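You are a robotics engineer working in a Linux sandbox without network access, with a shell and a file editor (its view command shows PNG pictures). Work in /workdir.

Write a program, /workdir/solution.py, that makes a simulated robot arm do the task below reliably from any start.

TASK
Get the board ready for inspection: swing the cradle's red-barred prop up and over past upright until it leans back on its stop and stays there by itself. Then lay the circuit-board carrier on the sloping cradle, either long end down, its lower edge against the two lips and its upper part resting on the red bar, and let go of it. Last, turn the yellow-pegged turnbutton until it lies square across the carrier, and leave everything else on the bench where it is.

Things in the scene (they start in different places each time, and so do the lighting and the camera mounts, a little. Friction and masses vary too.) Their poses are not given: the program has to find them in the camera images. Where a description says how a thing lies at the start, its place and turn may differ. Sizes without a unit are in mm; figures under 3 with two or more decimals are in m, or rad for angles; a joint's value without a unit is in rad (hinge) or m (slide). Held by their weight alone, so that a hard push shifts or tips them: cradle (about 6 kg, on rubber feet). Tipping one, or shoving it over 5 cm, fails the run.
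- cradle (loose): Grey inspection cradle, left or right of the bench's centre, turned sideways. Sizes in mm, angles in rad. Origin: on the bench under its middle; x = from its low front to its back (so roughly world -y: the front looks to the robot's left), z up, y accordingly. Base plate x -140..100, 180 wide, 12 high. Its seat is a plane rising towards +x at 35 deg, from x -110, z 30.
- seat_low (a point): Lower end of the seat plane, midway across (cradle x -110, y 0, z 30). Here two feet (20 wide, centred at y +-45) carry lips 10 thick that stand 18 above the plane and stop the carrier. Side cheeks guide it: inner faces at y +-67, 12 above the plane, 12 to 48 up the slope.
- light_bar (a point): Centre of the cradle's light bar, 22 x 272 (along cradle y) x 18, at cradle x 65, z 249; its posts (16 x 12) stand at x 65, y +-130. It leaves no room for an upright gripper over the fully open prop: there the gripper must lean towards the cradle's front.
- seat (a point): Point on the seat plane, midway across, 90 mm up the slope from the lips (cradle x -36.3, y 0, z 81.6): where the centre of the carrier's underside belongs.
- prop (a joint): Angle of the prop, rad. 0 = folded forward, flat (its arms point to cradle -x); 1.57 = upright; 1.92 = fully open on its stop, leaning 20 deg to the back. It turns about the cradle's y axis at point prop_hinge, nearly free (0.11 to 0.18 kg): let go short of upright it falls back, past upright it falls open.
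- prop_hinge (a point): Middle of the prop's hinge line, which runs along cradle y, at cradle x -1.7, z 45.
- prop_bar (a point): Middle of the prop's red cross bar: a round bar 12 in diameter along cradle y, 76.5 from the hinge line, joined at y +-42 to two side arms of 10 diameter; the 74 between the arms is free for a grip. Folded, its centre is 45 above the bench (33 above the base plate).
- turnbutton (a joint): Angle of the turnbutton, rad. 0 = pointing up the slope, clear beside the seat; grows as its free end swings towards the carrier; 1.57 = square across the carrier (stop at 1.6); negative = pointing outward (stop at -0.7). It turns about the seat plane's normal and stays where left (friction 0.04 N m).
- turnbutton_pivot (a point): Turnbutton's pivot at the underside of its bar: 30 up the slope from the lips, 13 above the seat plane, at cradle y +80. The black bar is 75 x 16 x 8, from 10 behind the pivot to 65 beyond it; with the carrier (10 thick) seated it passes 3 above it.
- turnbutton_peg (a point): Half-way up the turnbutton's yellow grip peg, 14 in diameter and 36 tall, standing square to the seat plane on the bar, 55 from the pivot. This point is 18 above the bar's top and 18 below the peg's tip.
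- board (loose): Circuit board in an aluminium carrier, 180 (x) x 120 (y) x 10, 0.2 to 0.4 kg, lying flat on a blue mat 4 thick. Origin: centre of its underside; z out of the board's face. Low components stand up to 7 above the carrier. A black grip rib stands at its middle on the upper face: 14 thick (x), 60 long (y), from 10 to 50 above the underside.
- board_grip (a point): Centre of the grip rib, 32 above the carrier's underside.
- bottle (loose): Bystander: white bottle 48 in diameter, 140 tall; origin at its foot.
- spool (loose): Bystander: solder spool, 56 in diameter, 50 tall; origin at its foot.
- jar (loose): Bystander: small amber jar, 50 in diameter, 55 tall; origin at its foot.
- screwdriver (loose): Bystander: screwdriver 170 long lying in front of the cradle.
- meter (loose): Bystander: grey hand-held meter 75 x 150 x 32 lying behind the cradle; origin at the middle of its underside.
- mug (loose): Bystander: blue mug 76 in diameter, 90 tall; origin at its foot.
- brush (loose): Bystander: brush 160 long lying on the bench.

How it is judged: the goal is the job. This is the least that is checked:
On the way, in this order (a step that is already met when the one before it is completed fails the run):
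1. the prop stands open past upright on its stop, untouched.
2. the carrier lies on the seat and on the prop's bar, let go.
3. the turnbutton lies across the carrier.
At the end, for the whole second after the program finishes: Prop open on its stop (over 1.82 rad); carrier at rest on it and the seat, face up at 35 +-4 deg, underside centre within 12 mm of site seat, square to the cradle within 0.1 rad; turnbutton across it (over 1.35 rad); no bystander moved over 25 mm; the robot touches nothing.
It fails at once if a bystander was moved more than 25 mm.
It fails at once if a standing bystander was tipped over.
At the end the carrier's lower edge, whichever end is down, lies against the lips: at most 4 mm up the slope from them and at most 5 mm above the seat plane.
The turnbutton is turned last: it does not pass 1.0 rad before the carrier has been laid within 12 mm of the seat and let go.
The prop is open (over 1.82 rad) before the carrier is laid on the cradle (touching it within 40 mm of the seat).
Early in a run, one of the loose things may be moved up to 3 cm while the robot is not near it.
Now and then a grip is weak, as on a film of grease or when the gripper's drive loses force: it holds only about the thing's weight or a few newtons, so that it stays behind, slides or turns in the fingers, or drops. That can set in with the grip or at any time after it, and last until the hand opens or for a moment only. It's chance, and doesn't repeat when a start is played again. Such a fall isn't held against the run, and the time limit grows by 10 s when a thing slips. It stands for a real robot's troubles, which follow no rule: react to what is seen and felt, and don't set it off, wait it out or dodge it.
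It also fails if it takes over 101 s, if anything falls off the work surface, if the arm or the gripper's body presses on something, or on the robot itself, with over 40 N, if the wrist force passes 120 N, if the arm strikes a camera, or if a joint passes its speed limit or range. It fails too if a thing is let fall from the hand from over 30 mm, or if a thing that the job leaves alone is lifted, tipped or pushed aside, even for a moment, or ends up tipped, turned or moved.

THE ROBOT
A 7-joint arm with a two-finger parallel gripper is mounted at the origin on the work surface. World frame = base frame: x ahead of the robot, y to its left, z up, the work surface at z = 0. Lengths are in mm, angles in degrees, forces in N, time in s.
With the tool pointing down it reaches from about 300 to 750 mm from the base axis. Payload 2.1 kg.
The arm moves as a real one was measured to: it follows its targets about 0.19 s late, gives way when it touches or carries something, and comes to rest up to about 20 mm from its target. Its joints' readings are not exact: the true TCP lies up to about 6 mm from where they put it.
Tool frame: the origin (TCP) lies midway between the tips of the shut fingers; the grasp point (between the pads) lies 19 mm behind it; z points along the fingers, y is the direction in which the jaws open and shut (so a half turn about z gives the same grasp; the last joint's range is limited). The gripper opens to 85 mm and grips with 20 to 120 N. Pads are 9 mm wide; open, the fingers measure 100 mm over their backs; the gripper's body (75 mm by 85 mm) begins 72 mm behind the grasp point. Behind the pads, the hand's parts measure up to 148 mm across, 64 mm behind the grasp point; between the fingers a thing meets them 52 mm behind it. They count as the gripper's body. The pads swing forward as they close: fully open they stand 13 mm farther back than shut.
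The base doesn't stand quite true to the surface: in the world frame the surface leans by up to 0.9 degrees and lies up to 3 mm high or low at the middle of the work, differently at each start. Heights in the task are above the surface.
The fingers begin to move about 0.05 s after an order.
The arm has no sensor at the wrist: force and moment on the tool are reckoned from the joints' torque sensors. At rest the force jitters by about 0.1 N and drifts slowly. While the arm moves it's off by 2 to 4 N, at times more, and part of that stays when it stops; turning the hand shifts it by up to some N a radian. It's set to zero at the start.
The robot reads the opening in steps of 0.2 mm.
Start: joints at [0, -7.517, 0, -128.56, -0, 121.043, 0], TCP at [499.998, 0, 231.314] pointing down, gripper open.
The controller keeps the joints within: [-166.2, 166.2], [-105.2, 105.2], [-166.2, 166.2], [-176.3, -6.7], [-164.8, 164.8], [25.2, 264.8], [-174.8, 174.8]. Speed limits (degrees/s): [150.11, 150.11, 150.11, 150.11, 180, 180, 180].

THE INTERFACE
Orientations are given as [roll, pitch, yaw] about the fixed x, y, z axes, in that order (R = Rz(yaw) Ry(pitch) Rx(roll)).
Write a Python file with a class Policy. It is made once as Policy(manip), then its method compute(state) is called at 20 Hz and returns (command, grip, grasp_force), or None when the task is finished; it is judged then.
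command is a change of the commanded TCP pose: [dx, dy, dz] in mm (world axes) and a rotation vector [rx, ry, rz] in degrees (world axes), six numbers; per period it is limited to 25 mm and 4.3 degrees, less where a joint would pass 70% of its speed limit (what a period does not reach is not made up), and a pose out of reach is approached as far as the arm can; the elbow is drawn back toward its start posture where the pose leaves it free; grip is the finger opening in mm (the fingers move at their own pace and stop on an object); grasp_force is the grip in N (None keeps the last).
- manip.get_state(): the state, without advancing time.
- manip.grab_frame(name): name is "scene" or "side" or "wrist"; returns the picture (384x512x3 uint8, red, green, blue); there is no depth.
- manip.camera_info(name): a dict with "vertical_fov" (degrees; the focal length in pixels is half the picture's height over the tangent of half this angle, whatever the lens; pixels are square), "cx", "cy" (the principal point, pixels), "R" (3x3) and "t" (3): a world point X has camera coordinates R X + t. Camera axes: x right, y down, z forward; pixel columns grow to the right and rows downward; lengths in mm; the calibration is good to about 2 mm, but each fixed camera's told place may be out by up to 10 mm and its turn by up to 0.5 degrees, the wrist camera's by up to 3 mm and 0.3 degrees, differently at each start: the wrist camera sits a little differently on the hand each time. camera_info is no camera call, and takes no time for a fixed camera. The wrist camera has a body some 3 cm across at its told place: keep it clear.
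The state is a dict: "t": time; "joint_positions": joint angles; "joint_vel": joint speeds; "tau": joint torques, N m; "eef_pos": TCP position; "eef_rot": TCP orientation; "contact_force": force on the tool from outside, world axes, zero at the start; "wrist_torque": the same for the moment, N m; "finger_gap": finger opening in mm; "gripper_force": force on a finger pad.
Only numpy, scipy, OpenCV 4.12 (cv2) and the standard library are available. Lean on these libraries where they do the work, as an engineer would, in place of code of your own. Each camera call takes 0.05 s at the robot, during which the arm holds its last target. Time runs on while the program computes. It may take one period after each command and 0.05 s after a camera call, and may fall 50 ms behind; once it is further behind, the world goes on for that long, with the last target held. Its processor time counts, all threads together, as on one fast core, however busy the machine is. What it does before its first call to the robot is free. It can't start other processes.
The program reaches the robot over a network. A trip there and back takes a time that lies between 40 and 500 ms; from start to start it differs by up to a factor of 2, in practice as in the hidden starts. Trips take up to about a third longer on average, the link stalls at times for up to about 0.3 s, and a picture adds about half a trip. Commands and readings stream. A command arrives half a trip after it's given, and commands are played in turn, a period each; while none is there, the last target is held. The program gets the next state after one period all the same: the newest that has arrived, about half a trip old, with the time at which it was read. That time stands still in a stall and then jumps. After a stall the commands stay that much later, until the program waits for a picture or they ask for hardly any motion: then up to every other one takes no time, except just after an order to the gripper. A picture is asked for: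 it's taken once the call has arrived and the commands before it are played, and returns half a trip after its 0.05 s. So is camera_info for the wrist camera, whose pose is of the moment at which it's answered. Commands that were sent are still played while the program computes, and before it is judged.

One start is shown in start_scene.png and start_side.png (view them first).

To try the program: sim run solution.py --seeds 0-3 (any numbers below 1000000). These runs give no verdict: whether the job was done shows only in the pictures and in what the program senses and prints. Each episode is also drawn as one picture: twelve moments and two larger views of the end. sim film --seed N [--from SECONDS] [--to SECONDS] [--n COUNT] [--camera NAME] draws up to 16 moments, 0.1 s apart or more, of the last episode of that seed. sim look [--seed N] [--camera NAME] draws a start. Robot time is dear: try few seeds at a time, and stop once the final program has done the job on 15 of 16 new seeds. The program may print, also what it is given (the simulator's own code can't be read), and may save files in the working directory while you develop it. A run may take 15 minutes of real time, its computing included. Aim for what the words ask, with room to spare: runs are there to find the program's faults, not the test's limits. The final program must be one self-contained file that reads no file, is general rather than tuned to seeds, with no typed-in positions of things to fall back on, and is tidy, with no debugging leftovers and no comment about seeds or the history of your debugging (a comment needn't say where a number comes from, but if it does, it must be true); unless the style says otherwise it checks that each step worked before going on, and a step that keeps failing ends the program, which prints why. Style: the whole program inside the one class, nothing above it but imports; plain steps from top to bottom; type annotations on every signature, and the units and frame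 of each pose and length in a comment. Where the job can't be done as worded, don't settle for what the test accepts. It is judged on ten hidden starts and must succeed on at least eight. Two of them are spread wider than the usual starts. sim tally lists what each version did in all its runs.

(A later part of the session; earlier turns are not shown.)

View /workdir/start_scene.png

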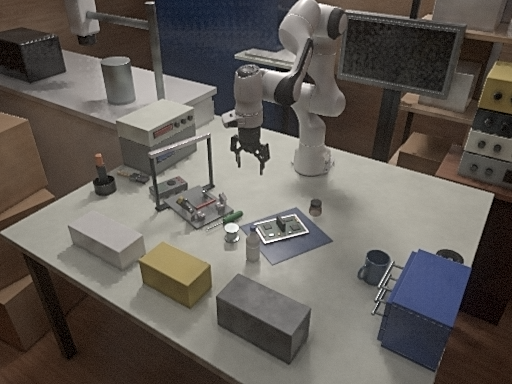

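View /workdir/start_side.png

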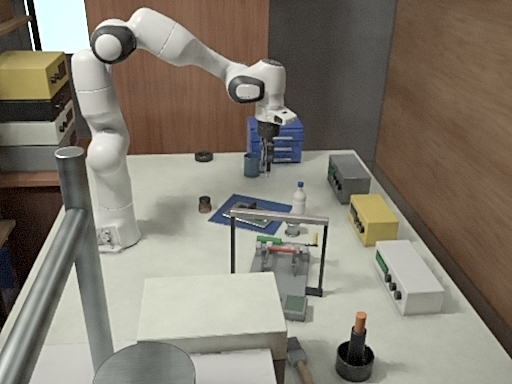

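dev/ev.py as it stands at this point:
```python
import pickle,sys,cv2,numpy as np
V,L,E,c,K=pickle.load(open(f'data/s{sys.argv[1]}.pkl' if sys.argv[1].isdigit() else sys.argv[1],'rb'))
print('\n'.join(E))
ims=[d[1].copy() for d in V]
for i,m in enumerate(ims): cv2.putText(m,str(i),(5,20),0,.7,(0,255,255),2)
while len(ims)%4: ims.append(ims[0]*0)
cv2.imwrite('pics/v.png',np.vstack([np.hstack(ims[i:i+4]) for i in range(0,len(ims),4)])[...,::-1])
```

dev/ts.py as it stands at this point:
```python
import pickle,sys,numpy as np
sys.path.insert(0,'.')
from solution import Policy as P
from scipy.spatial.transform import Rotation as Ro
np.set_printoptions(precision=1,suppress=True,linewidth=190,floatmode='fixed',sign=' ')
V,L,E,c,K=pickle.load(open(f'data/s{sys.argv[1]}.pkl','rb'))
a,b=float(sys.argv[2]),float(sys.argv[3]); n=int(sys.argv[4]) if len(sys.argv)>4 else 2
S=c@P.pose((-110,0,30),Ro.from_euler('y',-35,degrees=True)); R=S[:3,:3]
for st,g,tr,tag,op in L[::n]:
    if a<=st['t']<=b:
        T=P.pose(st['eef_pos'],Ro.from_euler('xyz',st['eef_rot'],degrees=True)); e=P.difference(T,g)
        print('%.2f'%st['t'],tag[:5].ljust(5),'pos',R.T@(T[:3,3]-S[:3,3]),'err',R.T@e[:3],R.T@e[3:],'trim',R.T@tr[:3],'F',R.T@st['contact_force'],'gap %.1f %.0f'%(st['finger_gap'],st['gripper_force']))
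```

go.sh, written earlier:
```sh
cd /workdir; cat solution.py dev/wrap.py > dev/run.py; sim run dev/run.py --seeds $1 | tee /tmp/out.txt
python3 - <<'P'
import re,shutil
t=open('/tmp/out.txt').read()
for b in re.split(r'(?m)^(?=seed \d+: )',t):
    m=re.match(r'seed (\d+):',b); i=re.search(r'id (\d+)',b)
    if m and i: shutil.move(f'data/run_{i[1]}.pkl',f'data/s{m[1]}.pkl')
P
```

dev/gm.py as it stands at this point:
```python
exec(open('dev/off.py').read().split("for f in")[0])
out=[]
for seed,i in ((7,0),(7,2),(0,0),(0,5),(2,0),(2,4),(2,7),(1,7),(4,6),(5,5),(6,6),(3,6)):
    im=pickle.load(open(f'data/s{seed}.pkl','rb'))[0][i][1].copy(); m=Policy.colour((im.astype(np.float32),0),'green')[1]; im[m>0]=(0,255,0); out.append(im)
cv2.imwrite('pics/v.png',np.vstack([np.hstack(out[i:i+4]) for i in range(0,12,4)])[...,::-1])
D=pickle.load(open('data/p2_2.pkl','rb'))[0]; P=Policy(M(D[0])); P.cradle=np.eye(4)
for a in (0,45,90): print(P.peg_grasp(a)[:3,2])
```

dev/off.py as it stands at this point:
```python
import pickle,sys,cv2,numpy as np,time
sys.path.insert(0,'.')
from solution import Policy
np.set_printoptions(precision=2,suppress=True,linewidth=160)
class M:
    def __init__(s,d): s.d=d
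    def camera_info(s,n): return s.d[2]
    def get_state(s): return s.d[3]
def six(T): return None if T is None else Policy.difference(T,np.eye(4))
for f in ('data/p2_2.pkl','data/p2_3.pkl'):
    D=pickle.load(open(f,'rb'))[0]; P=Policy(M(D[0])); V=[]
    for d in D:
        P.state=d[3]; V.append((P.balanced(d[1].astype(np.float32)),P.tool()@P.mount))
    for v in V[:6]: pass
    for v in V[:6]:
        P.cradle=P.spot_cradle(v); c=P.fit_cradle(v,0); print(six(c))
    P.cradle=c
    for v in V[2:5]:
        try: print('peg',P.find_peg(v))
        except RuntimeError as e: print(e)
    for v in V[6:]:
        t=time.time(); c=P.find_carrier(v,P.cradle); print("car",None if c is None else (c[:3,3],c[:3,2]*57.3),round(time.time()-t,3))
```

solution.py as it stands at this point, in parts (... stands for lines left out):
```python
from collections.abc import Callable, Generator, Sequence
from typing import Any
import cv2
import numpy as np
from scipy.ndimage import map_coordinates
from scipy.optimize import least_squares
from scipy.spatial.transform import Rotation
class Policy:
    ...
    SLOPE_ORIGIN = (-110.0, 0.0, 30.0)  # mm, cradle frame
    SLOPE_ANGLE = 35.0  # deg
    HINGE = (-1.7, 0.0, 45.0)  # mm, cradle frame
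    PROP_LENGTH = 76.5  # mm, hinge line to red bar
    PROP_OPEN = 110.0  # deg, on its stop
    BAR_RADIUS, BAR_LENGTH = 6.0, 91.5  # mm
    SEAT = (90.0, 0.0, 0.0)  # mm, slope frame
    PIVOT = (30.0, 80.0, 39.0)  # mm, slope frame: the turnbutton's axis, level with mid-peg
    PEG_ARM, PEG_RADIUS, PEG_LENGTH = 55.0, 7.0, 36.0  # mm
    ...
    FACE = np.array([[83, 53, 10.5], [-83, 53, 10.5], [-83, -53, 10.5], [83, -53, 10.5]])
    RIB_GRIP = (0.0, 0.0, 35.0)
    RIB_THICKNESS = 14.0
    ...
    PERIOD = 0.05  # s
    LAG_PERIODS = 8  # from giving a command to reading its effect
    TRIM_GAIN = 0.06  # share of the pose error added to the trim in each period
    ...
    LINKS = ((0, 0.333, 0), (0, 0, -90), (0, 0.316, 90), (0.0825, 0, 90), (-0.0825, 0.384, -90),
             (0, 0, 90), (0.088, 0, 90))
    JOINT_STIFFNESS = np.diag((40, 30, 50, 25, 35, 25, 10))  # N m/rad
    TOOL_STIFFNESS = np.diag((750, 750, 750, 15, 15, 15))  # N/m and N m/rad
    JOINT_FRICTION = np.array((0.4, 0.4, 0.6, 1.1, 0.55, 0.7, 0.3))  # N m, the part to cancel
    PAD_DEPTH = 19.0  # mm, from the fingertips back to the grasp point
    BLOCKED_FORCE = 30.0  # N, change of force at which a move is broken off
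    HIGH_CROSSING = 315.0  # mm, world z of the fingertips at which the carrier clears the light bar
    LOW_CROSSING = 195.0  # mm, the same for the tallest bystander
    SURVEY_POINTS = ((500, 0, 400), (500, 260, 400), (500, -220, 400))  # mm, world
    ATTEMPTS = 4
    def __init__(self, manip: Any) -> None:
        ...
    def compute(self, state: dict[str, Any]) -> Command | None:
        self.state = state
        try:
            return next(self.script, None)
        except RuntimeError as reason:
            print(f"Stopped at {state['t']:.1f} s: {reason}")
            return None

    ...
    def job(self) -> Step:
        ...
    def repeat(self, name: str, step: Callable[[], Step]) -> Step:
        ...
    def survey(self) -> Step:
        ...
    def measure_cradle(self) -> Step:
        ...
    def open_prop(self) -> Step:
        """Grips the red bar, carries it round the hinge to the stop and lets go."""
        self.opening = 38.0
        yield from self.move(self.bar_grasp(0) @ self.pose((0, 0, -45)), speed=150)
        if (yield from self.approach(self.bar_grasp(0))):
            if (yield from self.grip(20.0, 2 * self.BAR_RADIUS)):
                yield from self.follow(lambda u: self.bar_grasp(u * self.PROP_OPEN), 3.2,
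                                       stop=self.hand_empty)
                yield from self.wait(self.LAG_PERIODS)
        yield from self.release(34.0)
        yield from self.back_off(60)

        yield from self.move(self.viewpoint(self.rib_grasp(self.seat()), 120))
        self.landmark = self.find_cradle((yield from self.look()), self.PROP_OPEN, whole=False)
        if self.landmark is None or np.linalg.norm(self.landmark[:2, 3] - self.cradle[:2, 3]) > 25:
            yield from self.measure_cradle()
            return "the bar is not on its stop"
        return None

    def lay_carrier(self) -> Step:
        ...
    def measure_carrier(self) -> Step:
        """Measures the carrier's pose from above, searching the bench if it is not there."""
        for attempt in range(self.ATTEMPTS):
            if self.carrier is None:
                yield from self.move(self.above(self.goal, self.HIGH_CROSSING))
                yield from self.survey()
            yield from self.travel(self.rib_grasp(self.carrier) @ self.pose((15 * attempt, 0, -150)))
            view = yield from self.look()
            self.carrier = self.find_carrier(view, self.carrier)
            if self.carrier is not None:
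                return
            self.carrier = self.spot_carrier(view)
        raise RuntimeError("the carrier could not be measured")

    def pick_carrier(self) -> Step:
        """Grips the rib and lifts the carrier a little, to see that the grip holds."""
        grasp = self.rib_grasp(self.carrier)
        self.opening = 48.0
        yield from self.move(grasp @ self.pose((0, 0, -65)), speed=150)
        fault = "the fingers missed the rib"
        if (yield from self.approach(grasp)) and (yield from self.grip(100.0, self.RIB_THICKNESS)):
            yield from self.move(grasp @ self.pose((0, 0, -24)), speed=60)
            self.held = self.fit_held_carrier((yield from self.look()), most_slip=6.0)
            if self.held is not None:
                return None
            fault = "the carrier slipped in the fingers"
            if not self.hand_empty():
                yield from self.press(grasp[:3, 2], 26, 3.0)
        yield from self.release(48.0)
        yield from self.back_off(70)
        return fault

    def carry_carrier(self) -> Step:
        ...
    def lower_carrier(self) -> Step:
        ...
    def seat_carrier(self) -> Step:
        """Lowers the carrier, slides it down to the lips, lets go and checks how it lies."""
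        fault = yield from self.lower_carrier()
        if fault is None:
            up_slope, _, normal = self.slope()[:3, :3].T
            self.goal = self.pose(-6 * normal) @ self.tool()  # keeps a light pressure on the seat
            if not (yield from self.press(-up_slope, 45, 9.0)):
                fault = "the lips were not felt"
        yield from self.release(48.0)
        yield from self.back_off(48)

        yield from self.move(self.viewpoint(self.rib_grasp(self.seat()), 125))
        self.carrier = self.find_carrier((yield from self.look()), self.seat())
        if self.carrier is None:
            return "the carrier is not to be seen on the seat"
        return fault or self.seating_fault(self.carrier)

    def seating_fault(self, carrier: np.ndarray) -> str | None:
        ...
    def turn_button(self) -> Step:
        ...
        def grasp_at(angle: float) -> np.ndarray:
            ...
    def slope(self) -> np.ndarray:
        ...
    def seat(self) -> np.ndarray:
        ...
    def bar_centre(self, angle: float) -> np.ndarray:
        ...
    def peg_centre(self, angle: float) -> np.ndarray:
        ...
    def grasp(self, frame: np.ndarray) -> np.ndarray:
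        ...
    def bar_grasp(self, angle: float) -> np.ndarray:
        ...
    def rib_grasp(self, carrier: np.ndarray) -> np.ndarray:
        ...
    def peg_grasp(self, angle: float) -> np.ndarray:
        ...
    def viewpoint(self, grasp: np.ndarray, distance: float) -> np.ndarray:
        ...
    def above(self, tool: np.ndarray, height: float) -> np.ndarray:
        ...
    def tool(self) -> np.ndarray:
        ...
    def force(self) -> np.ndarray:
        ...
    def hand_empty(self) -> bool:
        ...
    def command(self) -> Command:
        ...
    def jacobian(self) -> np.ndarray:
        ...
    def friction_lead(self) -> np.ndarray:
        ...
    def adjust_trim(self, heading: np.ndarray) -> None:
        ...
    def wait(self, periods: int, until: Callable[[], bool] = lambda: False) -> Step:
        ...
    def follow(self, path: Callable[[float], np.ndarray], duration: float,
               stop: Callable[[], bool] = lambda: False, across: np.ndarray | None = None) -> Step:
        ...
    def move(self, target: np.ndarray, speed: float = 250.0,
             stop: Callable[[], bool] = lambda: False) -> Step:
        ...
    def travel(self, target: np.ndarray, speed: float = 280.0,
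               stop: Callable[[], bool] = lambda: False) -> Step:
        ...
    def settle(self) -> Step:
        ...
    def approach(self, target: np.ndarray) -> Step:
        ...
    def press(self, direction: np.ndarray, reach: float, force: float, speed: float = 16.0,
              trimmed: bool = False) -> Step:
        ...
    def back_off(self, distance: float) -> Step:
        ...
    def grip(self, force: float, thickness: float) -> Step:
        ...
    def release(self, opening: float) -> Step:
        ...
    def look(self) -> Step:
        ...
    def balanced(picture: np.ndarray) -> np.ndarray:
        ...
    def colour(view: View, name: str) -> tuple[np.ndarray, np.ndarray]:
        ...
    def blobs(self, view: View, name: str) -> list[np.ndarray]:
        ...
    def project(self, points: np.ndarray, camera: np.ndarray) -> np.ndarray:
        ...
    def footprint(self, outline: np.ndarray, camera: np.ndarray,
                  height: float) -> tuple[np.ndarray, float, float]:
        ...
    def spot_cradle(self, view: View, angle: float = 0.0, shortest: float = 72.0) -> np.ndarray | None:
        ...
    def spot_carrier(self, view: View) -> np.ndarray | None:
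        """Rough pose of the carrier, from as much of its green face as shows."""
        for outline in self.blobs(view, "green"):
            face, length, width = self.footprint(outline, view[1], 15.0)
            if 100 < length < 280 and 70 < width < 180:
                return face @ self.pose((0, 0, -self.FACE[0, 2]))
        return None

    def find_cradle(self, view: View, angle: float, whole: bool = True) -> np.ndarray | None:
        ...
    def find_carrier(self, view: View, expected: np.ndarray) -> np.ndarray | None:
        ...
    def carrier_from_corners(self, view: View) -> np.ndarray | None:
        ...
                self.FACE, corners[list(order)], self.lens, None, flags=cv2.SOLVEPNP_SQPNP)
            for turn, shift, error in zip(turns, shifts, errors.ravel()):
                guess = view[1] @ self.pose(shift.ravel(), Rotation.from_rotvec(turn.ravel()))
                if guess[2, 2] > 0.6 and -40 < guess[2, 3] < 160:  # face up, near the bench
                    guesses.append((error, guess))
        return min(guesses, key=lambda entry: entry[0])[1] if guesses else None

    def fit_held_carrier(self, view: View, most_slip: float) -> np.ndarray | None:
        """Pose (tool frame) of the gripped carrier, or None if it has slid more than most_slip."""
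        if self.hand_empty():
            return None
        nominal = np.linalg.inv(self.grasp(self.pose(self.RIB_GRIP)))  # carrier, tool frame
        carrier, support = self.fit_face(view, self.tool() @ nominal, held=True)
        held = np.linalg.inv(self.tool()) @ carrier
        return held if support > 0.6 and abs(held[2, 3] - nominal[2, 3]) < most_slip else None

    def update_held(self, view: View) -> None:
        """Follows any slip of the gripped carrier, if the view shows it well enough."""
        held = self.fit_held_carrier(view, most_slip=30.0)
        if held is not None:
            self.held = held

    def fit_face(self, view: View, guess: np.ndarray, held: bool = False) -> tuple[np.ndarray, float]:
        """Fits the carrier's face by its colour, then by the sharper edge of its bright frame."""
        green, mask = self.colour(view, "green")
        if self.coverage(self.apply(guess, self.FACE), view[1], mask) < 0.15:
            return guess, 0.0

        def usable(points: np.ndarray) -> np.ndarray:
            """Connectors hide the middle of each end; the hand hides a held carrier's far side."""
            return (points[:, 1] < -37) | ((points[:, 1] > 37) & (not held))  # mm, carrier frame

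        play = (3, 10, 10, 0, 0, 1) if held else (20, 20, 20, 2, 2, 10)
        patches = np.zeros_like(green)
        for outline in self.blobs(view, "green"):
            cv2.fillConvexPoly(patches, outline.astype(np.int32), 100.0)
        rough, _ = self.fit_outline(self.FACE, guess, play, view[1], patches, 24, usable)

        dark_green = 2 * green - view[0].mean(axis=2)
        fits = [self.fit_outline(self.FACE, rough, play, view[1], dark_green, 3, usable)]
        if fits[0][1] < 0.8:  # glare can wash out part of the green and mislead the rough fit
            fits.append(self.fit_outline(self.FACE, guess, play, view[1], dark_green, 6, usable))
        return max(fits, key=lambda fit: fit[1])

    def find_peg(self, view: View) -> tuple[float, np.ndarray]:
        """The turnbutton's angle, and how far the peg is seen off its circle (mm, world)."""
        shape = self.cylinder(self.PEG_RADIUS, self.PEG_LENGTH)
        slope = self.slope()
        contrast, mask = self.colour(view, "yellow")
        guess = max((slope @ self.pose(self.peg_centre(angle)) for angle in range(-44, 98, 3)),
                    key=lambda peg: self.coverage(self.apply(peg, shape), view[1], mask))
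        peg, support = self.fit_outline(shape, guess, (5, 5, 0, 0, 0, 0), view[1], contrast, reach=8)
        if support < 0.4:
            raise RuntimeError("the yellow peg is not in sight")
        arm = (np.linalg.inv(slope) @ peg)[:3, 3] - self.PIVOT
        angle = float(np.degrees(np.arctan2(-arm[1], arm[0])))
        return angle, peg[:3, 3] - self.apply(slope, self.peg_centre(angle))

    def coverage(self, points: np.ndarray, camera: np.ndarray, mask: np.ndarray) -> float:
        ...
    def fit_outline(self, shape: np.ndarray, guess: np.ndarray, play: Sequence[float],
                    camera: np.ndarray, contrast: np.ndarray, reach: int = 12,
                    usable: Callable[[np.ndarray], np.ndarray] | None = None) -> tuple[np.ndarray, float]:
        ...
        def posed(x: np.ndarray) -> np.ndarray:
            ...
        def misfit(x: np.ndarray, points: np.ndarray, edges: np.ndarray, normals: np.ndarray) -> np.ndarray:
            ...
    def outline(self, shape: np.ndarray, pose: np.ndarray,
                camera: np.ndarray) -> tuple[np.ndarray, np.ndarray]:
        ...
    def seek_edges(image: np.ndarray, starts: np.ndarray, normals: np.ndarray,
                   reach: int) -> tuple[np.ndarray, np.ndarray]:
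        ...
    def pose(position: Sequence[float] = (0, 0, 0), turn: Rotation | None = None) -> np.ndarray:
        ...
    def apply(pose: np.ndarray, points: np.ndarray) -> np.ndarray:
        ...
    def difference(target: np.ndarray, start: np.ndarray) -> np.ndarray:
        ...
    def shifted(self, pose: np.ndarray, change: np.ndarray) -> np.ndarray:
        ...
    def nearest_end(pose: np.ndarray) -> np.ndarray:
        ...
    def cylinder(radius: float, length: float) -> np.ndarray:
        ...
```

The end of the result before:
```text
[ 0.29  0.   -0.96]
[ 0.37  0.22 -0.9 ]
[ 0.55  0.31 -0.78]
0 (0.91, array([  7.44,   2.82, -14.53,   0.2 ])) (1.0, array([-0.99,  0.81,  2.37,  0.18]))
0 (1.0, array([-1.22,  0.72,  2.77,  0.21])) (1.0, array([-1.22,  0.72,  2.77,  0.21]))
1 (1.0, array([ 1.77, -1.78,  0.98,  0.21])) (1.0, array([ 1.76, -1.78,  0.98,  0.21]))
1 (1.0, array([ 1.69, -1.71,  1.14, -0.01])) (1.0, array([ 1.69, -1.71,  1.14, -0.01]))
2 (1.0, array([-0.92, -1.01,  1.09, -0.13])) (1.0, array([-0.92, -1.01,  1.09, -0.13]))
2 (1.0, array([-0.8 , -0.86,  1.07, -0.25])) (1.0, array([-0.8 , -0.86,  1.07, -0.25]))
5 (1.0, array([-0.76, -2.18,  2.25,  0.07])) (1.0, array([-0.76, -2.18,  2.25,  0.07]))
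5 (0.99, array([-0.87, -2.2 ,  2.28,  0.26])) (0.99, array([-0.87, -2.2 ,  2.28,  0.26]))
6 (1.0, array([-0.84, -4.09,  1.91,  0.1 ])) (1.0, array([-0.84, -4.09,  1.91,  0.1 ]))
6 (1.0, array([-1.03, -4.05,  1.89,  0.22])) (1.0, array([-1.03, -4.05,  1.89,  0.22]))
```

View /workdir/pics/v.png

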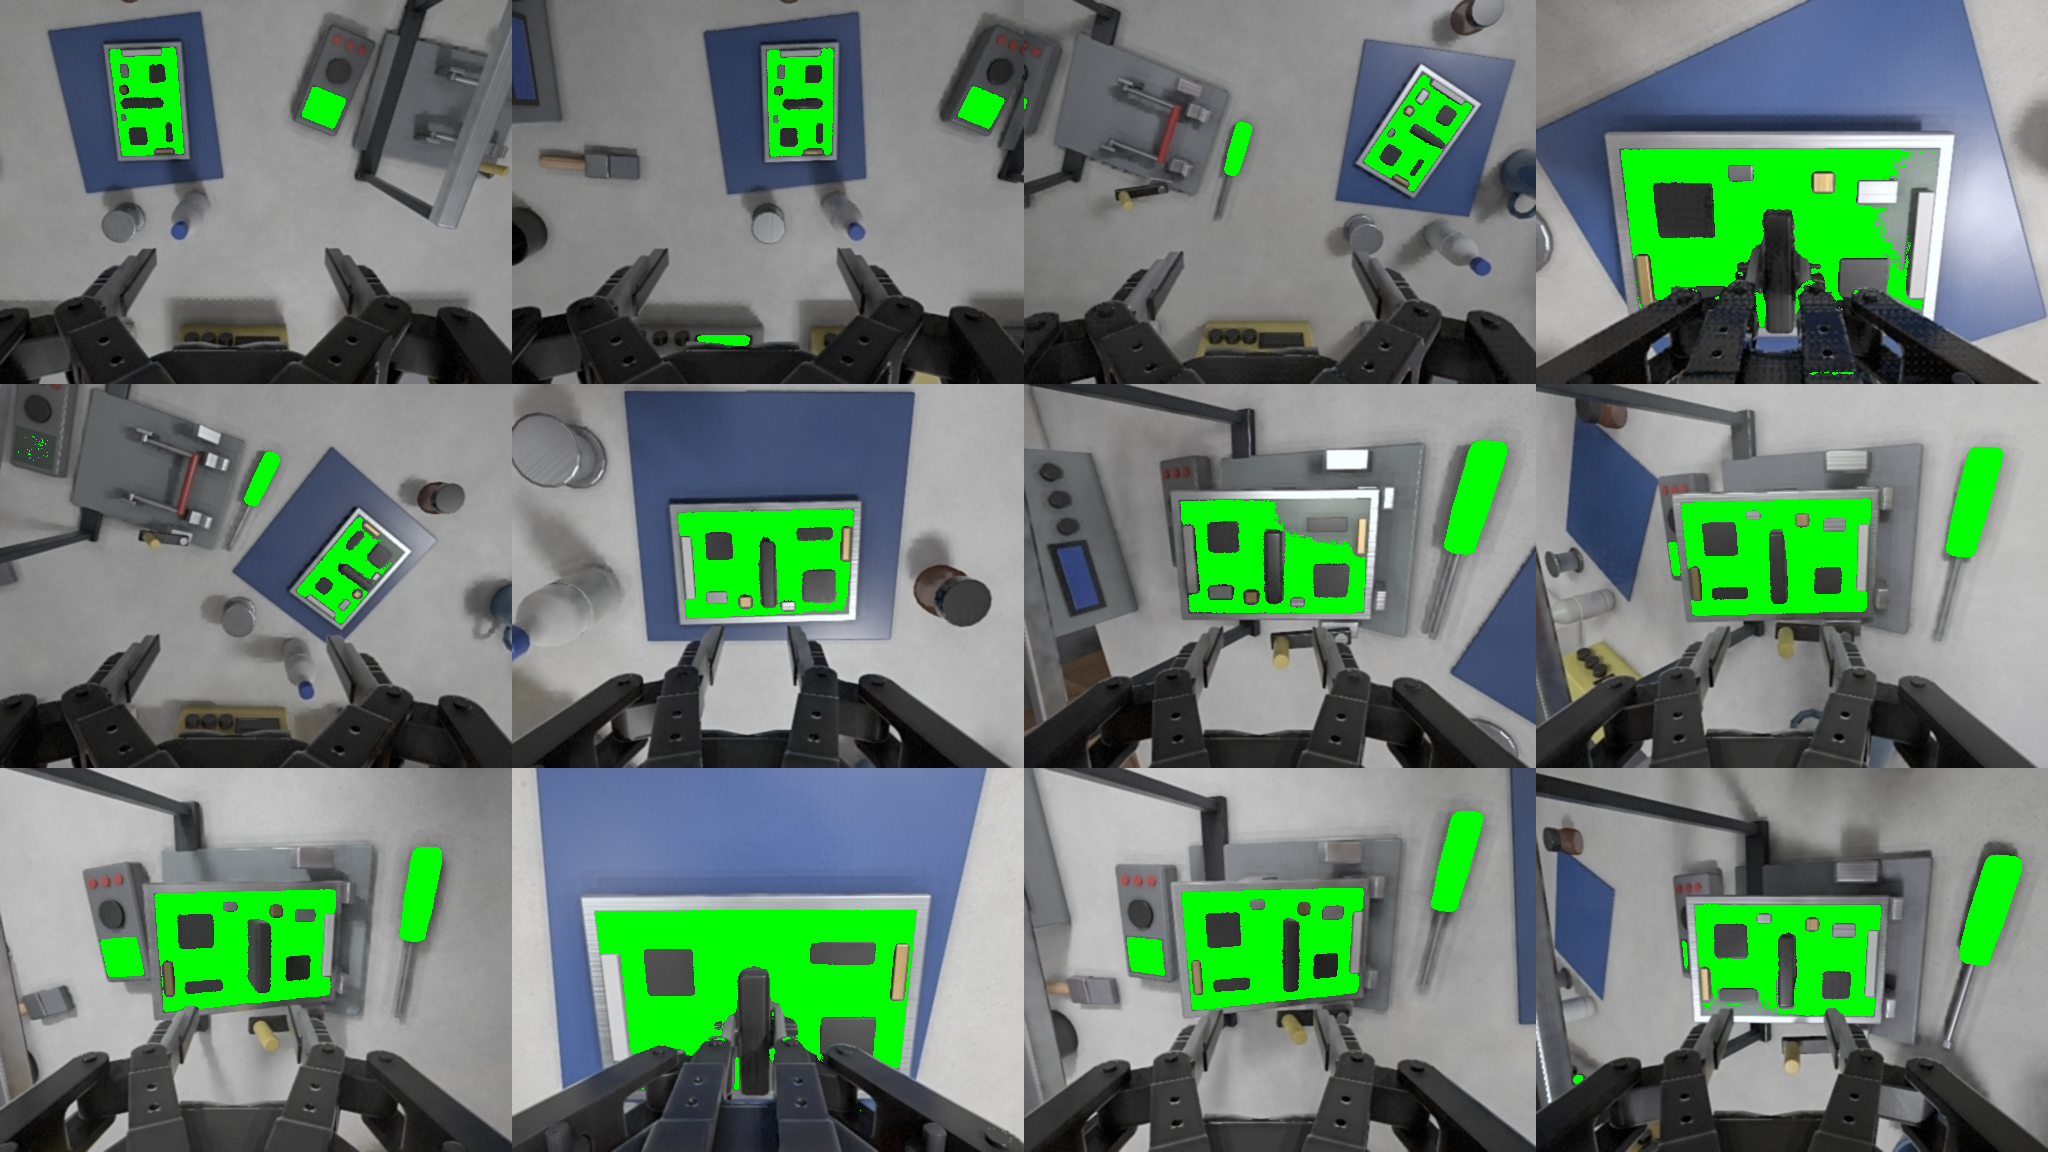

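```bash
cd /workdir; python3 - <<'E'
s=open('solution.py').read()
def rep(a,b):
    global s
    assert a in s,a
    s=s.replace(a,b)
def between(a,b,new):
    global s
    i=s.index(a); j=s.index(b,i); s=s[:i]+new+s[j:]
between('        dark_green = 2','        return max(fits, key=lambda fit: fit[1])\n\n    def find_peg','''        # Glare can wash out part of the green and mislead the rough fit, so the guess is tried too.
        dark_green = 2 * green - view[0].mean(axis=2)
        fits = [self.fit_outline(self.FACE, start, play, view[1], dark_green, reach, usable)
                for start, reach in ((rough, 3), (guess, 7))]
''')
between('    def fit_held_carrier','    def fit_face','''    def update_held(self, view: View) -> float:
        """Measures the gripped carrier anew. Returns how far it has slid (mm; inf if not seen)."""
        carrier, support = self.fit_face(view, self.tool() @ self.held, held=True)
        if self.hand_empty() or support < 0.75:
            return np.inf
        before, self.held = self.held, np.linalg.inv(self.tool()) @ carrier
        return abs(self.held[2, 3] - before[2, 3])

''')
between('            yield from self.move(grasp @ self.pose((0, 0, -24))','                return None\n            fault = "the carrier slipped','''            # The jaws square and centre the rib; along it the carrier stays where it lay.
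            self.held = np.linalg.inv(self.grasp(self.pose(self.RIB_GRIP)))
            self.held[[0, 2], 3] = (np.linalg.inv(self.tool()) @ self.carrier)[[0, 2], 3]
            yield from self.move(grasp @ self.pose((0, 0, -26)), speed=60)
            if self.update_held((yield from self.look())) < 7:
''')
rep('100 < length < 280 and 70 < width < 180','100 < length < 230 and 70 < width < 150')
rep('''            yield from self.travel(self.rib_grasp(self.carrier) @ self.pose((15 * attempt, 0, -150)))''','''            standoff = self.pose((15, 35 * attempt, -150))  # tool frame; moving on sheds any glare
            yield from self.travel(self.rib_grasp(self.carrier) @ standoff)''')
rep('self.viewpoint(self.rib_grasp(self.seat()), 125)','self.viewpoint(self.rib_grasp(self.seat() @ self.pose((0, 20, 0))), 125)')
open('solution.py','w').write(s)
w=open('dev/wrap.py').read()
i=w.index('    def fit_held_carrier'); j=w.index('    def find_peg')
w=w[:i]+'''    def update_held(s,v):
        r=super().update_held(v); s.ev('HELD',float(r),s.difference(s.grasp(s.pose(s.RIB_GRIP))@s.held,np.eye(4))); return r
'''+w[j:]
open('dev/wrap.py','w').write(w)
E
bash dev/go.sh 5-9; for s in 5 6 7 8 9; do echo == $s; python3 dev/ev.py $s | grep -v -e release -e grip -e look; done
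cat > dev/q.py <<'E'
import pickle,sys,numpy as np
for s in sys.argv[1:]:
    L=pickle.load(open(f'data/s{s}.pkl','rb'))[1]; q=np.array([l[0]['joint_positions'] for l in L]); print(s,q.min(0).round(),q.max(0).round())
E
python3 dev/q.py 5 6 7 8 9
```

```text
seed 5: ran (63.98 s, 0.47 s of it while the program computed)
  peaks (forces smoothed over 0.04 s; joint_speed as a share of its limit): {'wrist_N': 11.33, 'joint_speed': 0.41}
  printed:
    id 300003
    Done at 62.5 s.
seed 6: ran (67.58 s, 0.56 s of it while the program computed)
  peaks (forces smoothed over 0.04 s; joint_speed as a share of its limit): {'wrist_N': 12.47, 'joint_speed': 0.46}
  printed:
    id 271874
    28.5 s, laying the carrier: the carrier slipped in the fingers
    Done at 66.1 s.
seed 7: ran (61.32 s, 0.43 s of it while the program computed)
  peaks (forces smoothed over 0.04 s; joint_speed as a share of its limit): {'wrist_N': 10.2, 'joint_speed': 0.41}
  printed:
    id 268531
    Done at 59.9 s.
seed 8: ran (58.56 s, 0.36 s of it while the program computed)
  peaks (forces smoothed over 0.04 s; joint_speed as a share of its limit): {'wrist_N': 15.29, 'joint_speed': 0.74}
  printed:
    id 282114
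    Done at 57.1 s.
seed 9: ran (60.79 s, 0.46 s of it while the program computed)
  peaks (forces smoothed over 0.04 s; joint_speed as a share of its limit): {'wrist_N': 9.9, 'joint_speed': 0.42}
  printed:
    id 239934
    Done at 59.4 s.
seed 5 drawn, picture: /workdir/pics/film_21_5.png
seed 6 drawn, picture: /workdir/pics/film_21_6.png
seed 7 drawn, picture: /workdir/pics/film_21_7.png
seed 8 drawn, picture: /workdir/pics/film_21_8.png
seed 9 drawn, picture: /workdir/pics/film_21_9.png
5 run
== 5
7.5 CRADLE [ 469.4  301.9   -0.  -100.6] [ 1.7 -3.2  1.5  0.5]
10.1 approach -> True err(tool) [-0.6  0.6  0.3] [-0.2  0.2 -0. ] F(tool) [ 2.3 -2.   1.1]  gap 38.08 gf 0
17.6 CRADLE [ 465.9  300.8    1.5 -100.1] [ 2.3  1.1  0.  -0.6]
22.6 CARRIER (array([ 575. , -263.2,   -1.9]), array([ 0.3, -0.4]), array([ 2.5,  2.9, -6.4]))
27.2 approach -> True err(tool) [0.5 0.6 1.3] [0.1 0.  0.1] F(tool) [ 2.2 -2.1 -0. ]  gap 48.08 gf 0
29.4 HELD 2.47 [-0.7 -1.5  2.6  0.  -0.  -0.3]
37.1 HELD 0.03 [-0.9 -1.6  2.6  0.  -0.  -0. ]
37.1 CRADLE [ 465.9  300.8    1.5 -100.1] [ 1.7 -0.9 -0.  -0.4]
39.4 HELD 0.06 [-1.1 -1.6  2.7  0.  -0.  -0. ]
42.6 press -> True err(tool) [ 0.1 -0.3 -7.9] [ 0.4  0.3 -0.1] F(tool) [-0.2 -3.7 -1.3] [ 5.7 -0.   2.5] gap 11.42 gf 99
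44.5 press -> True err(tool) [-0.9 24.5 -6.9] [-0.4 -0.2  0.1] F(tool) [-0.7  5.5 -3.6] [ 1.5 -0.9  3.2] gap 11.42 gf 99
47.5 CARRIER (array([473.1, 336. ,  83.8]), array([ 4.7, 31.4]), array([ 0.9, -0.5,  0.7]))
47.5 SEATED [ 0.7  0.9  0.4  0.9  1.3 -0.3]
50.2 PEG 4.95 [-0.6 -2.2  1.6]
53.9 approach -> True err(tool) [-1.2  0.8 -0. ] [-0.1 -0.1  0.1] F(tool) [-3.1 -1.1 -1.2]  gap 34.03 gf 0
62.5 PEG 92.75 [ 1.2 -0.3  0. ]
== 6
4.6 CRADLE [ 475.2 -228.3    0.   -95.7] [-6.2 -1.   0.7  0. ]
7.5 approach -> True err(tool) [-1.1  0.2  1. ] [ 0.1 -0.4  0.1] F(tool) [0.  1.3 0.6]  gap 38.08 gf 0
15.3 CRADLE [ 474.9 -222.     0.7  -95.6] [ 4.4  0.6 -0.  -0. ]
18.6 CARRIER (array([460.6, 154.6,   7.7]), array([1. , 0.7]), array([-1.5,  3.5,  3.2]))
22.6 approach -> True err(tool) [-1.1 -0.2 -0.2] [-0.1 -0.6 -0.1] F(tool) [-2.5 -0.9  0.6]  gap 48.08 gf 0
25.3 HELD 20.35 [ -1.4  -6.7 -20.8  -0.   -0.    0.3]
26.9 press -> False err(tool) [ 0.9  0.4 -9.6] [-0.1  0.3  0.1] F(tool) [-1.2 -1.6 -1.8] [-324.9  -57.   123.3] gap 13.8 gf 9
29.9 CARRIER (array([462.2, 153.2,   7.4]), array([0.9, 0.8]), array([ 1.7, -1.4, -0.2]))
34.1 approach -> True err(tool) [-0.7 -1.1 -0.5] [ 0.1 -0.1  0.1] F(tool) [-0.6 -0.2 -1.8]  gap 48.08 gf 0
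36.4 HELD 2.57 [-1.  -1.9  1.1  0.   0.   0.2]
41.3 HELD 0.0 [-1.2 -1.8  1.1  0.  -0.   0.3]
41.3 CRADLE [ 474.9 -222.     0.7  -95.6] [ 4.2 -1.9  0.   0.2]
43.0 HELD 0.03 [-1.4 -1.8  1.1 -0.   0.   0.4]
46.3 press -> True err(tool) [ -0.7   1.6 -11.2] [-0.   0.3 -0. ] F(tool) [-1.6 -0.8 -1. ] [ 7.4 -0.7  4.6] gap 10.95 gf 99
48.2 press -> True err(tool) [ 5.3 21.9 -7. ] [-0.2  0.9  0.1] F(tool) [-0.8  8.5 -3. ] [-0.2  4.7  5.6] gap 10.95 gf 99
51.7 CARRIER (array([ 483.9, -187.2,   85. ]), array([ 3.4, 32.5]), array([ 5.4, -1.4,  2.7]))
51.7 SEATED [ 2.2  5.5  1.7 -0.2  0.2 -0. ]
54.4 PEG 12.06 [-0.1 -0.4  0.3]
57.8 approach -> True err(tool) [-0.8 -0.8 -0.9] [0.1 0.  0.1] F(tool) [-3.  -5.4  1.1]  gap 34.03 gf 0
66.1 PEG 91.31 [ 1.2 -0.1  0. ]
== 7
7.5 CRADLE [ 435.2  291.2   -0.  -100.4] [ 0.4 -4.1  5.1 -1.9]
10.1 approach -> True err(tool) [0.1 0.6 0. ] [-0.1 -0.1  0.2] F(tool) [ 0.5 -0.1 -0.5]  gap 38.08 gf 0
17.6 CRADLE [ 431.2  291.5    5.1 -102.3] [ 2.   0.3  0.  -0.9]
22.2 CARRIER (array([ 425.1, -159.3,    2.3]), array([-0.6, -0.8]), array([-4.1,  1.6, -2.2]))
25.7 approach -> True err(tool) [ 0.1 -0.2  1.3] [-0.  0.  0.] F(tool) [ 4.5  1.7 -2. ]  gap 48.08 gf 0
27.8 HELD 2.16 [ 0.7 -2.3  3.2 -0.  -0.   0.1]
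34.9 HELD 0.04 [ 0.5 -2.4  3.1 -0.   0.   0.2]
34.9 CRADLE [ 431.2  291.5    5.1 -102.3] [ 2.1 -1.   0.  -0.7]
36.8 HELD 0.02 [ 0.3 -2.4  3.2 -0.   0.   0.2]
40.2 press -> True err(tool) [ -0.2   0.8 -10.2] [ 0.5  0.3 -0. ] F(tool) [ 0.3 -2.  -3. ] [ 6.2 -0.1  2.4] gap 11.19 gf 99
41.7 press -> True err(tool) [ 0.6 19.4 -6.5] [-0.   0.1  0.1] F(tool) [-1.3  7.  -4.3] [0.9 0.4 2.7] gap 11.19 gf 99
45.1 CARRIER (array([441.3, 326.3,  87. ]), array([ 6. , 30.8]), array([ 2.4, -0.7,  0.2]))
45.1 SEATED [ 0.3  2.5  0.1  0.7  1.8 -0.3]
47.8 PEG 11.25 [ 0.3  0.7 -0.5]
51.5 approach -> True err(tool) [-1.4  0.4 -0.1] [ 0.  -0.1  0.1] F(tool) [ 0.5 -3.6 -0.1]  gap 34.03 gf 0
59.9 PEG 90.59 [-0.1  0.  -0. ]
== 8
5.5 CRADLE [ 454.1 -289.1    0.   -79.6] [-4.5  4.9 -2.4  1.4]
8.7 approach -> True err(tool) [-0.2  0.7  1.2] [ 0.  -0.1 -0.1] F(tool) [ 1.1  0.6 -1.6]  gap 38.08 gf 0
16.8 CRADLE [ 458.  -283.7   -2.4  -78.2] [3.8 0.2 0.  0.3]
20.4 CARRIER (array([540.5, 156.4,   2.9]), array([-0.5,  1.3]), array([-1.6,  5.3, -1.6]))
24.0 approach -> True err(tool) [-1.1 -0.4 -0.1] [ 0.3 -0.4 -0.1] F(tool) [ 2.8  5.6 -0.2]  gap 48.08 gf 0
26.3 HELD 2.3 [ 0.3  0.5  1.1 -0.  -0.   0. ]
31.5 HELD 0.18 [ 0.2  0.3  1.2 -0.   0.   0. ]
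31.5 CRADLE [ 458.  -283.7   -2.4  -78.2] [ 3.4 -2.1  0.   0.3]
33.5 HELD 0.3 [ 0.1  0.5  1.5 -0.  -0.   0. ]
36.5 press -> True err(tool) [ 0.4  0.9 -5.4] [-0.1  0.1 -0. ] F(tool) [-0.3 -3.9 -6.6] [ 8.  -0.6  5.9] gap 11.19 gf 99
38.9 press -> True err(tool) [ 6.5 28.8 -7.7] [-1.6  0.8  0.3] F(tool) [ -1.4   5.8 -11. ] [-0.4  6.2  7.7] gap 11.19 gf 99
42.5 CARRIER (array([ 456.1, -246.4,   83. ]), array([-6.5, 32.2]), array([5.5, 1.9, 3.8]))
42.5 SEATED [ 1.6  5.8  3.5 -0.2 -0.   0. ]
45.3 PEG 3.83 [-0.5  3.8 -2.7]
48.3 approach -> True err(tool) [ 0.2 -0.4 -1.4] [0.3 0.1 0. ] F(tool) [ 2.7  9.3 -0.4]  gap 34.03 gf 0
57.1 PEG 89.7 [ 2.5  0.5 -0. ]
== 9
7.0 CRADLE [450.2 297.1   0.  -86.4] [-1.1 -7.4 -4.3  0.1]
10.6 approach -> True err(tool) [-0.7  0.9  0.6] [-0.2 -0.  -0. ] F(tool) [-0.7  0.   0.7]  gap 38.08 gf 0
17.7 CRADLE [442.8 297.8  -4.3 -86.3] [ 2.8  1.1  0.  -0.2]
22.4 CARRIER (array([ 500.9, -144.7,    3.4]), array([1.1, 0.4]), array([ 1.1,  1.9, -1.1]))
26.5 approach -> True err(tool) [-0.6 -1.3  0.2] [ 0.1 -0.1 -0. ] F(tool) [-0.1  3.4  0.8]  gap 48.08 gf 0
28.5 HELD 2.15 [-1.5 -1.1  2.  -0.   0.   0.3]
35.6 HELD 0.02 [-1.6 -1.2  2.   0.   0.   0.3]
35.6 CRADLE [442.8 297.8  -4.3 -86.3] [ 3.4 -1.   0.  -0.3]
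37.5 HELD 0.22 [-1.6 -1.2  2.2  0.   0.   0.2]
40.9 press -> True err(tool) [ -2.9   2.3 -10.7] [ 0.  -0.   0.1] F(tool) [-1.3 -2.5 -2.4] [ 8.1 -3.   4.2] gap 11.19 gf 99
42.5 press -> True err(tool) [ 1.4 18.2 -6. ] [-0.1  0.1  0.1] F(tool) [-2.7  6.5 -5.7] [ 0.8 -1.7  4.1] gap 11.19 gf 99
45.6 CARRIER (array([439.8, 334.4,  79.6]), array([-1.8, 32.6]), array([-0.7,  0.4,  2.3]))
45.6 SEATED [ 0.9 -0.6  2.2 -0.3  0.2  0. ]
48.1 PEG -8.47 [-0.   0.1 -0.1]
51.0 approach -> True err(tool) [-1.  -0.6  0.9] [ 0.1 -0.  -0.2] F(tool) [ 5.1 -2.4  1. ]  gap 34.03 gf 0
59.4 PEG 93.13 [0.6 0.  0. ]
5 [ -23.  -11.  -24. -129.  -21.   83.  -39.] [ 64.  49.  17. -71.   6. 140.  65.]
6 [  -9.  -11.  -13. -148.  -76.   97.  -80.] [  18.   14.   11. -107.    1.  154.   66.]
7 [ -19.  -23.  -21. -147.  -22.   86.  -36.] [ 65.  44.  18. -79.   4. 156.  72.]
8 [ -22.  -14.  -13. -161. -112.   96. -100.] [  16.   22.   11. -107.    0.  171.   73.]
9 [ -14.  -13.  -24. -132.  -28.   95.  -57.] [ 72.  38.  18. -83.   2. 149.  63.]
```

```bash
cd /workdir; cat > dev/cmp.py <<'E'
exec(open('dev/off.py').read().split("for f in")[0])
D=pickle.load(open('data/p2_2.pkl','rb'))[0]; P=Policy(M(D[0]))
for seed,t in ((5,44),(6,48),(7,41.5),(8,38.5),(9,42),(4,34)):
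    V,L,E,c,K=pickle.load(open(f'data/s{seed}.pkl','rb')); P.cradle=c; P.state=min(L,key=lambda l:abs(l[0]['t']-t))[0]
    J=P.jacobian(); C=J@np.linalg.solve(P.JOINT_STIFFNESS+J.T@P.TOOL_STIFFNESS@J,J.T); R=P.slope()[:3,:3]
    x=C[:,:3]@-R[:,0]*20; print(seed,R.T@x[:3]*1000,np.degrees(R.T@x[3:]))
L=pickle.load(open('data/s8.pkl','rb'))[1]
for l in L[700::25]: print(round(l[0]['t'],1),l[0]['joint_positions'].round(),abs(l[0]['joint_vel']).max().round())
E
python3 dev/cmp.py; python3 dev/ts.py 8 36 40 3
```

```text
5 [-21.46  -2.37  -0.08] [0.96 1.49 0.39]
6 [-23.61  -1.05   0.63] [0.31 0.84 0.83]
7 [-21.27  -2.12   0.04] [0.88 1.52 0.37]
8 [-24.03  -0.37  -0.36] [0.07 1.32 0.8 ]
9 [-22.1   -2.28   0.53] [0.92 1.18 0.48]
4 [-23.29  -1.75   0.97] [0.64 0.72 0.68]
38.3 [ -20.    2.    2. -146.  -73.  148.   33.] 3.0
39.5 [ -19.    2.    1. -146.  -73.  148.   35.] 3.0
40.8 [ -16.   -3.    2. -147.  -66.  145.   30.] 12.0
42.0 [ -13.  -12.   -3. -140.  -27.  137.   -9.] 1.0
43.8 [ -14.   -8.   -1. -137.  -25.  137.  -45.] 71.0
45.5 [ -13.    2.   -2. -130.  -23.  137. -100.] 0.0
46.7 [ -14.    4.   -2. -133.  -25.  144.  -95.] 1.0
48.0 [ -14.    9.   -3. -134.  -27.  148.  -93.] 1.0
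49.2 [ -14.    9.   -3. -134.  -28.  150.  -93.] 0.0
50.5 [ -14.    4.   -7. -143.  -40.  163.  -62.] 66.0
51.7 [ -15.    3.   -8. -148. -106.  166.   49.] 62.0
53.0 [ -15.    3.   -3. -150. -112.  160.   73.] 1.0
54.2 [ -17.    3.   -2. -150. -112.  160.   73.] 2.0
55.5 [ -17.   -6.   -1. -155.  -96.  163.   57.] 91.0
36.11 press pos [99.0 -2.4 30.0] err [ 0.5  0.3  6.9] [ 0.1 -0.1  0.1] trim [ 7.8  6.6  0.8] F [-3.7  1.7  1.4] gap 11.2 98
36.28 press pos [98.3 -1.8 25.9] err [ 0.5  0.4  6.3] [ 0.1 -0.1  0.0] trim [ 7.9  6.4  0.7] F [-3.3  1.2 -0.2] gap 11.2 98
36.44 press pos [98.0 -1.6 22.1] err [ 0.8  0.1  6.0] [ 0.1 -0.0  0.0] trim [ 8.0  6.2  0.7] F [-2.9  0.9 -0.3] gap 11.2 98
36.58 press pos [98.2 -0.7 20.4] err [ 1.9  0.4  6.0] [ 0.1 -0.1 -0.1] trim [ 8.0  6.2  0.7] F [-4.2 -0.4  7.0] gap 11.2 99
36.74 press pos [98.8 -0.0 20.3] err [ 4.9  1.1  6.0] [ 0.2 -0.3 -0.2] trim [ 8.0  6.2  0.7] F [-3.2 -0.8  9.1] gap 11.2 99
36.88 press pos [ 99.0   0.5  20.3] err [ 7.5  1.6  5.9] [ 0.4 -0.4 -0.2] trim [ 8.0  6.2  0.7] F [-2.9 -1.4 11.8] gap 11.2 99
37.03 press pos [ 99.1   1.0  20.4] err [ 10.0   2.1   6.0] [ 0.5 -0.6 -0.2] trim [ 8.0  6.2  0.7] F [-1.9 -1.8 12.9] gap 11.2 99
37.18 press pos [ 98.7   1.7  20.6] err [ 12.0   2.8   6.2] [ 0.6 -0.7 -0.1] trim [ 8.0  6.2  0.7] F [-0.8 -0.4 11.7] gap 11.2 99
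37.33 press pos [ 97.2   2.8  20.8] err [ 12.9   3.9   6.4] [ 0.8 -0.8  0.0] trim [ 8.0  6.2  0.7] F [-0.6 -0.3  8.6] gap 11.2 99
37.49 press pos [ 93.9   4.3  21.0] err [ 12.0   5.5   6.6] [ 0.9 -0.7  0.1] trim [ 8.0  6.2  0.7] F [-0.1  0.5  8.2] gap 11.2 99
37.61 press pos [ 91.4   5.4  21.1] err [ 11.9   6.5   6.7] [ 1.0 -0.7  0.1] trim [ 8.0  6.2  0.7] F [-0.0 -1.2  8.4] gap 11.2 99
37.77 press pos [ 89.6   5.4  21.0] err [ 12.5   6.5   6.6] [ 1.0 -0.6  0.1] trim [ 8.0  6.2  0.7] F [-0.4 -1.9 10.0] gap 11.2 99
37.92 press pos [ 89.5   5.4  21.0] err [ 14.8   6.5   6.7] [ 1.0 -0.6  0.0] trim [ 8.0  6.2  0.7] F [ 0.6 -2.4  9.7] gap 11.2 99
38.08 press pos [ 89.4   5.3  21.1] err [ 17.1   6.5   6.7] [ 1.0 -0.8 -0.0] trim [ 8.0  6.2  0.7] F [ 2.2 -1.9 10.2] gap 11.2 99
38.23 press pos [ 89.3   5.4  21.5] err [ 19.4   6.5   7.2] [ 0.9 -1.2  0.0] trim [ 8.0  6.2  0.7] F [ 3.0 -2.0 10.4] gap 11.2 99
38.38 press pos [ 89.2   5.4  22.0] err [ 21.7   6.5   7.6] [ 0.9 -1.5  0.0] trim [ 8.0  6.2  0.7] F [ 3.5 -1.6 10.7] gap 11.2 99
38.52 press pos [ 89.2   5.4  22.1] err [ 24.1   6.5   7.7] [ 0.8 -1.6 -0.0] trim [ 8.0  6.2  0.7] F [ 3.9 -1.4 10.6] gap 11.2 99
38.68 press pos [ 89.2   5.4  22.1] err [ 26.5   6.5   7.7] [ 0.8 -1.6 -0.2] trim [ 8.0  6.2  0.7] F [ 4.2 -0.4 10.8] gap 11.2 99
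38.83 press pos [ 89.1   5.4  22.1] err [ 28.8   6.5   7.7] [ 0.9 -1.6 -0.2] trim [ 8.0  6.2  0.7] F [ 5.1 -1.1 11.1] gap 11.2 99
38.97 relea pos [ 89.1   5.4  22.1] err [-0.0  0.0  0.0] [ 0.0 -0.0 -0.0] trim [ 8.0  6.2  0.7] F [ 6.3 -1.4 11.8] gap 11.2 99
39.13 relea pos [ 89.0   5.6  22.1] err [-0.1  0.2  0.0] [ 0.1 -0.2 -0.0] trim [ 8.0  6.2  0.7] F [ 8.2 -3.2 15.4] gap 11.2 100
39.28 relea pos [ 89.5   5.5  22.1] err [ 0.4  0.1  0.0] [ 0.2 -0.3 -0.1] trim [ 8.0  6.2  0.7] F [-1.0 -2.6 11.2] gap 11.2 99
39.43 relea pos [ 90.3   5.8  22.0] err [ 1.2  0.4 -0.1] [ 0.2 -0.3 -0.1] trim [ 8.0  6.2  0.7] F [-1.4  1.3  3.1] gap 22.1 0
39.56 relea pos [ 94.5   7.9  22.5] err [ 5.4  2.5  0.4] [ 0.3 -0.5 -0.5] trim [ 8.0  6.2  0.7] F [-1.0  0.7  2.7] gap 40.7 0
39.73       pos [ 96.7   9.2  22.9] err [ 7.8  3.9 -4.2] [ 0.4 -0.6 -0.6] trim [ 8.0  6.2  0.7] F [-0.6  0.1  2.5] gap 48.1 0
39.80       pos [ 96.7   9.2  22.9] err [  8.1   4.1 -16.1] [ 0.5 -0.6 -0.6] trim [ 8.0  6.2  0.7] F [-0.5 -0.1  2.3] gap 48.1 0
```

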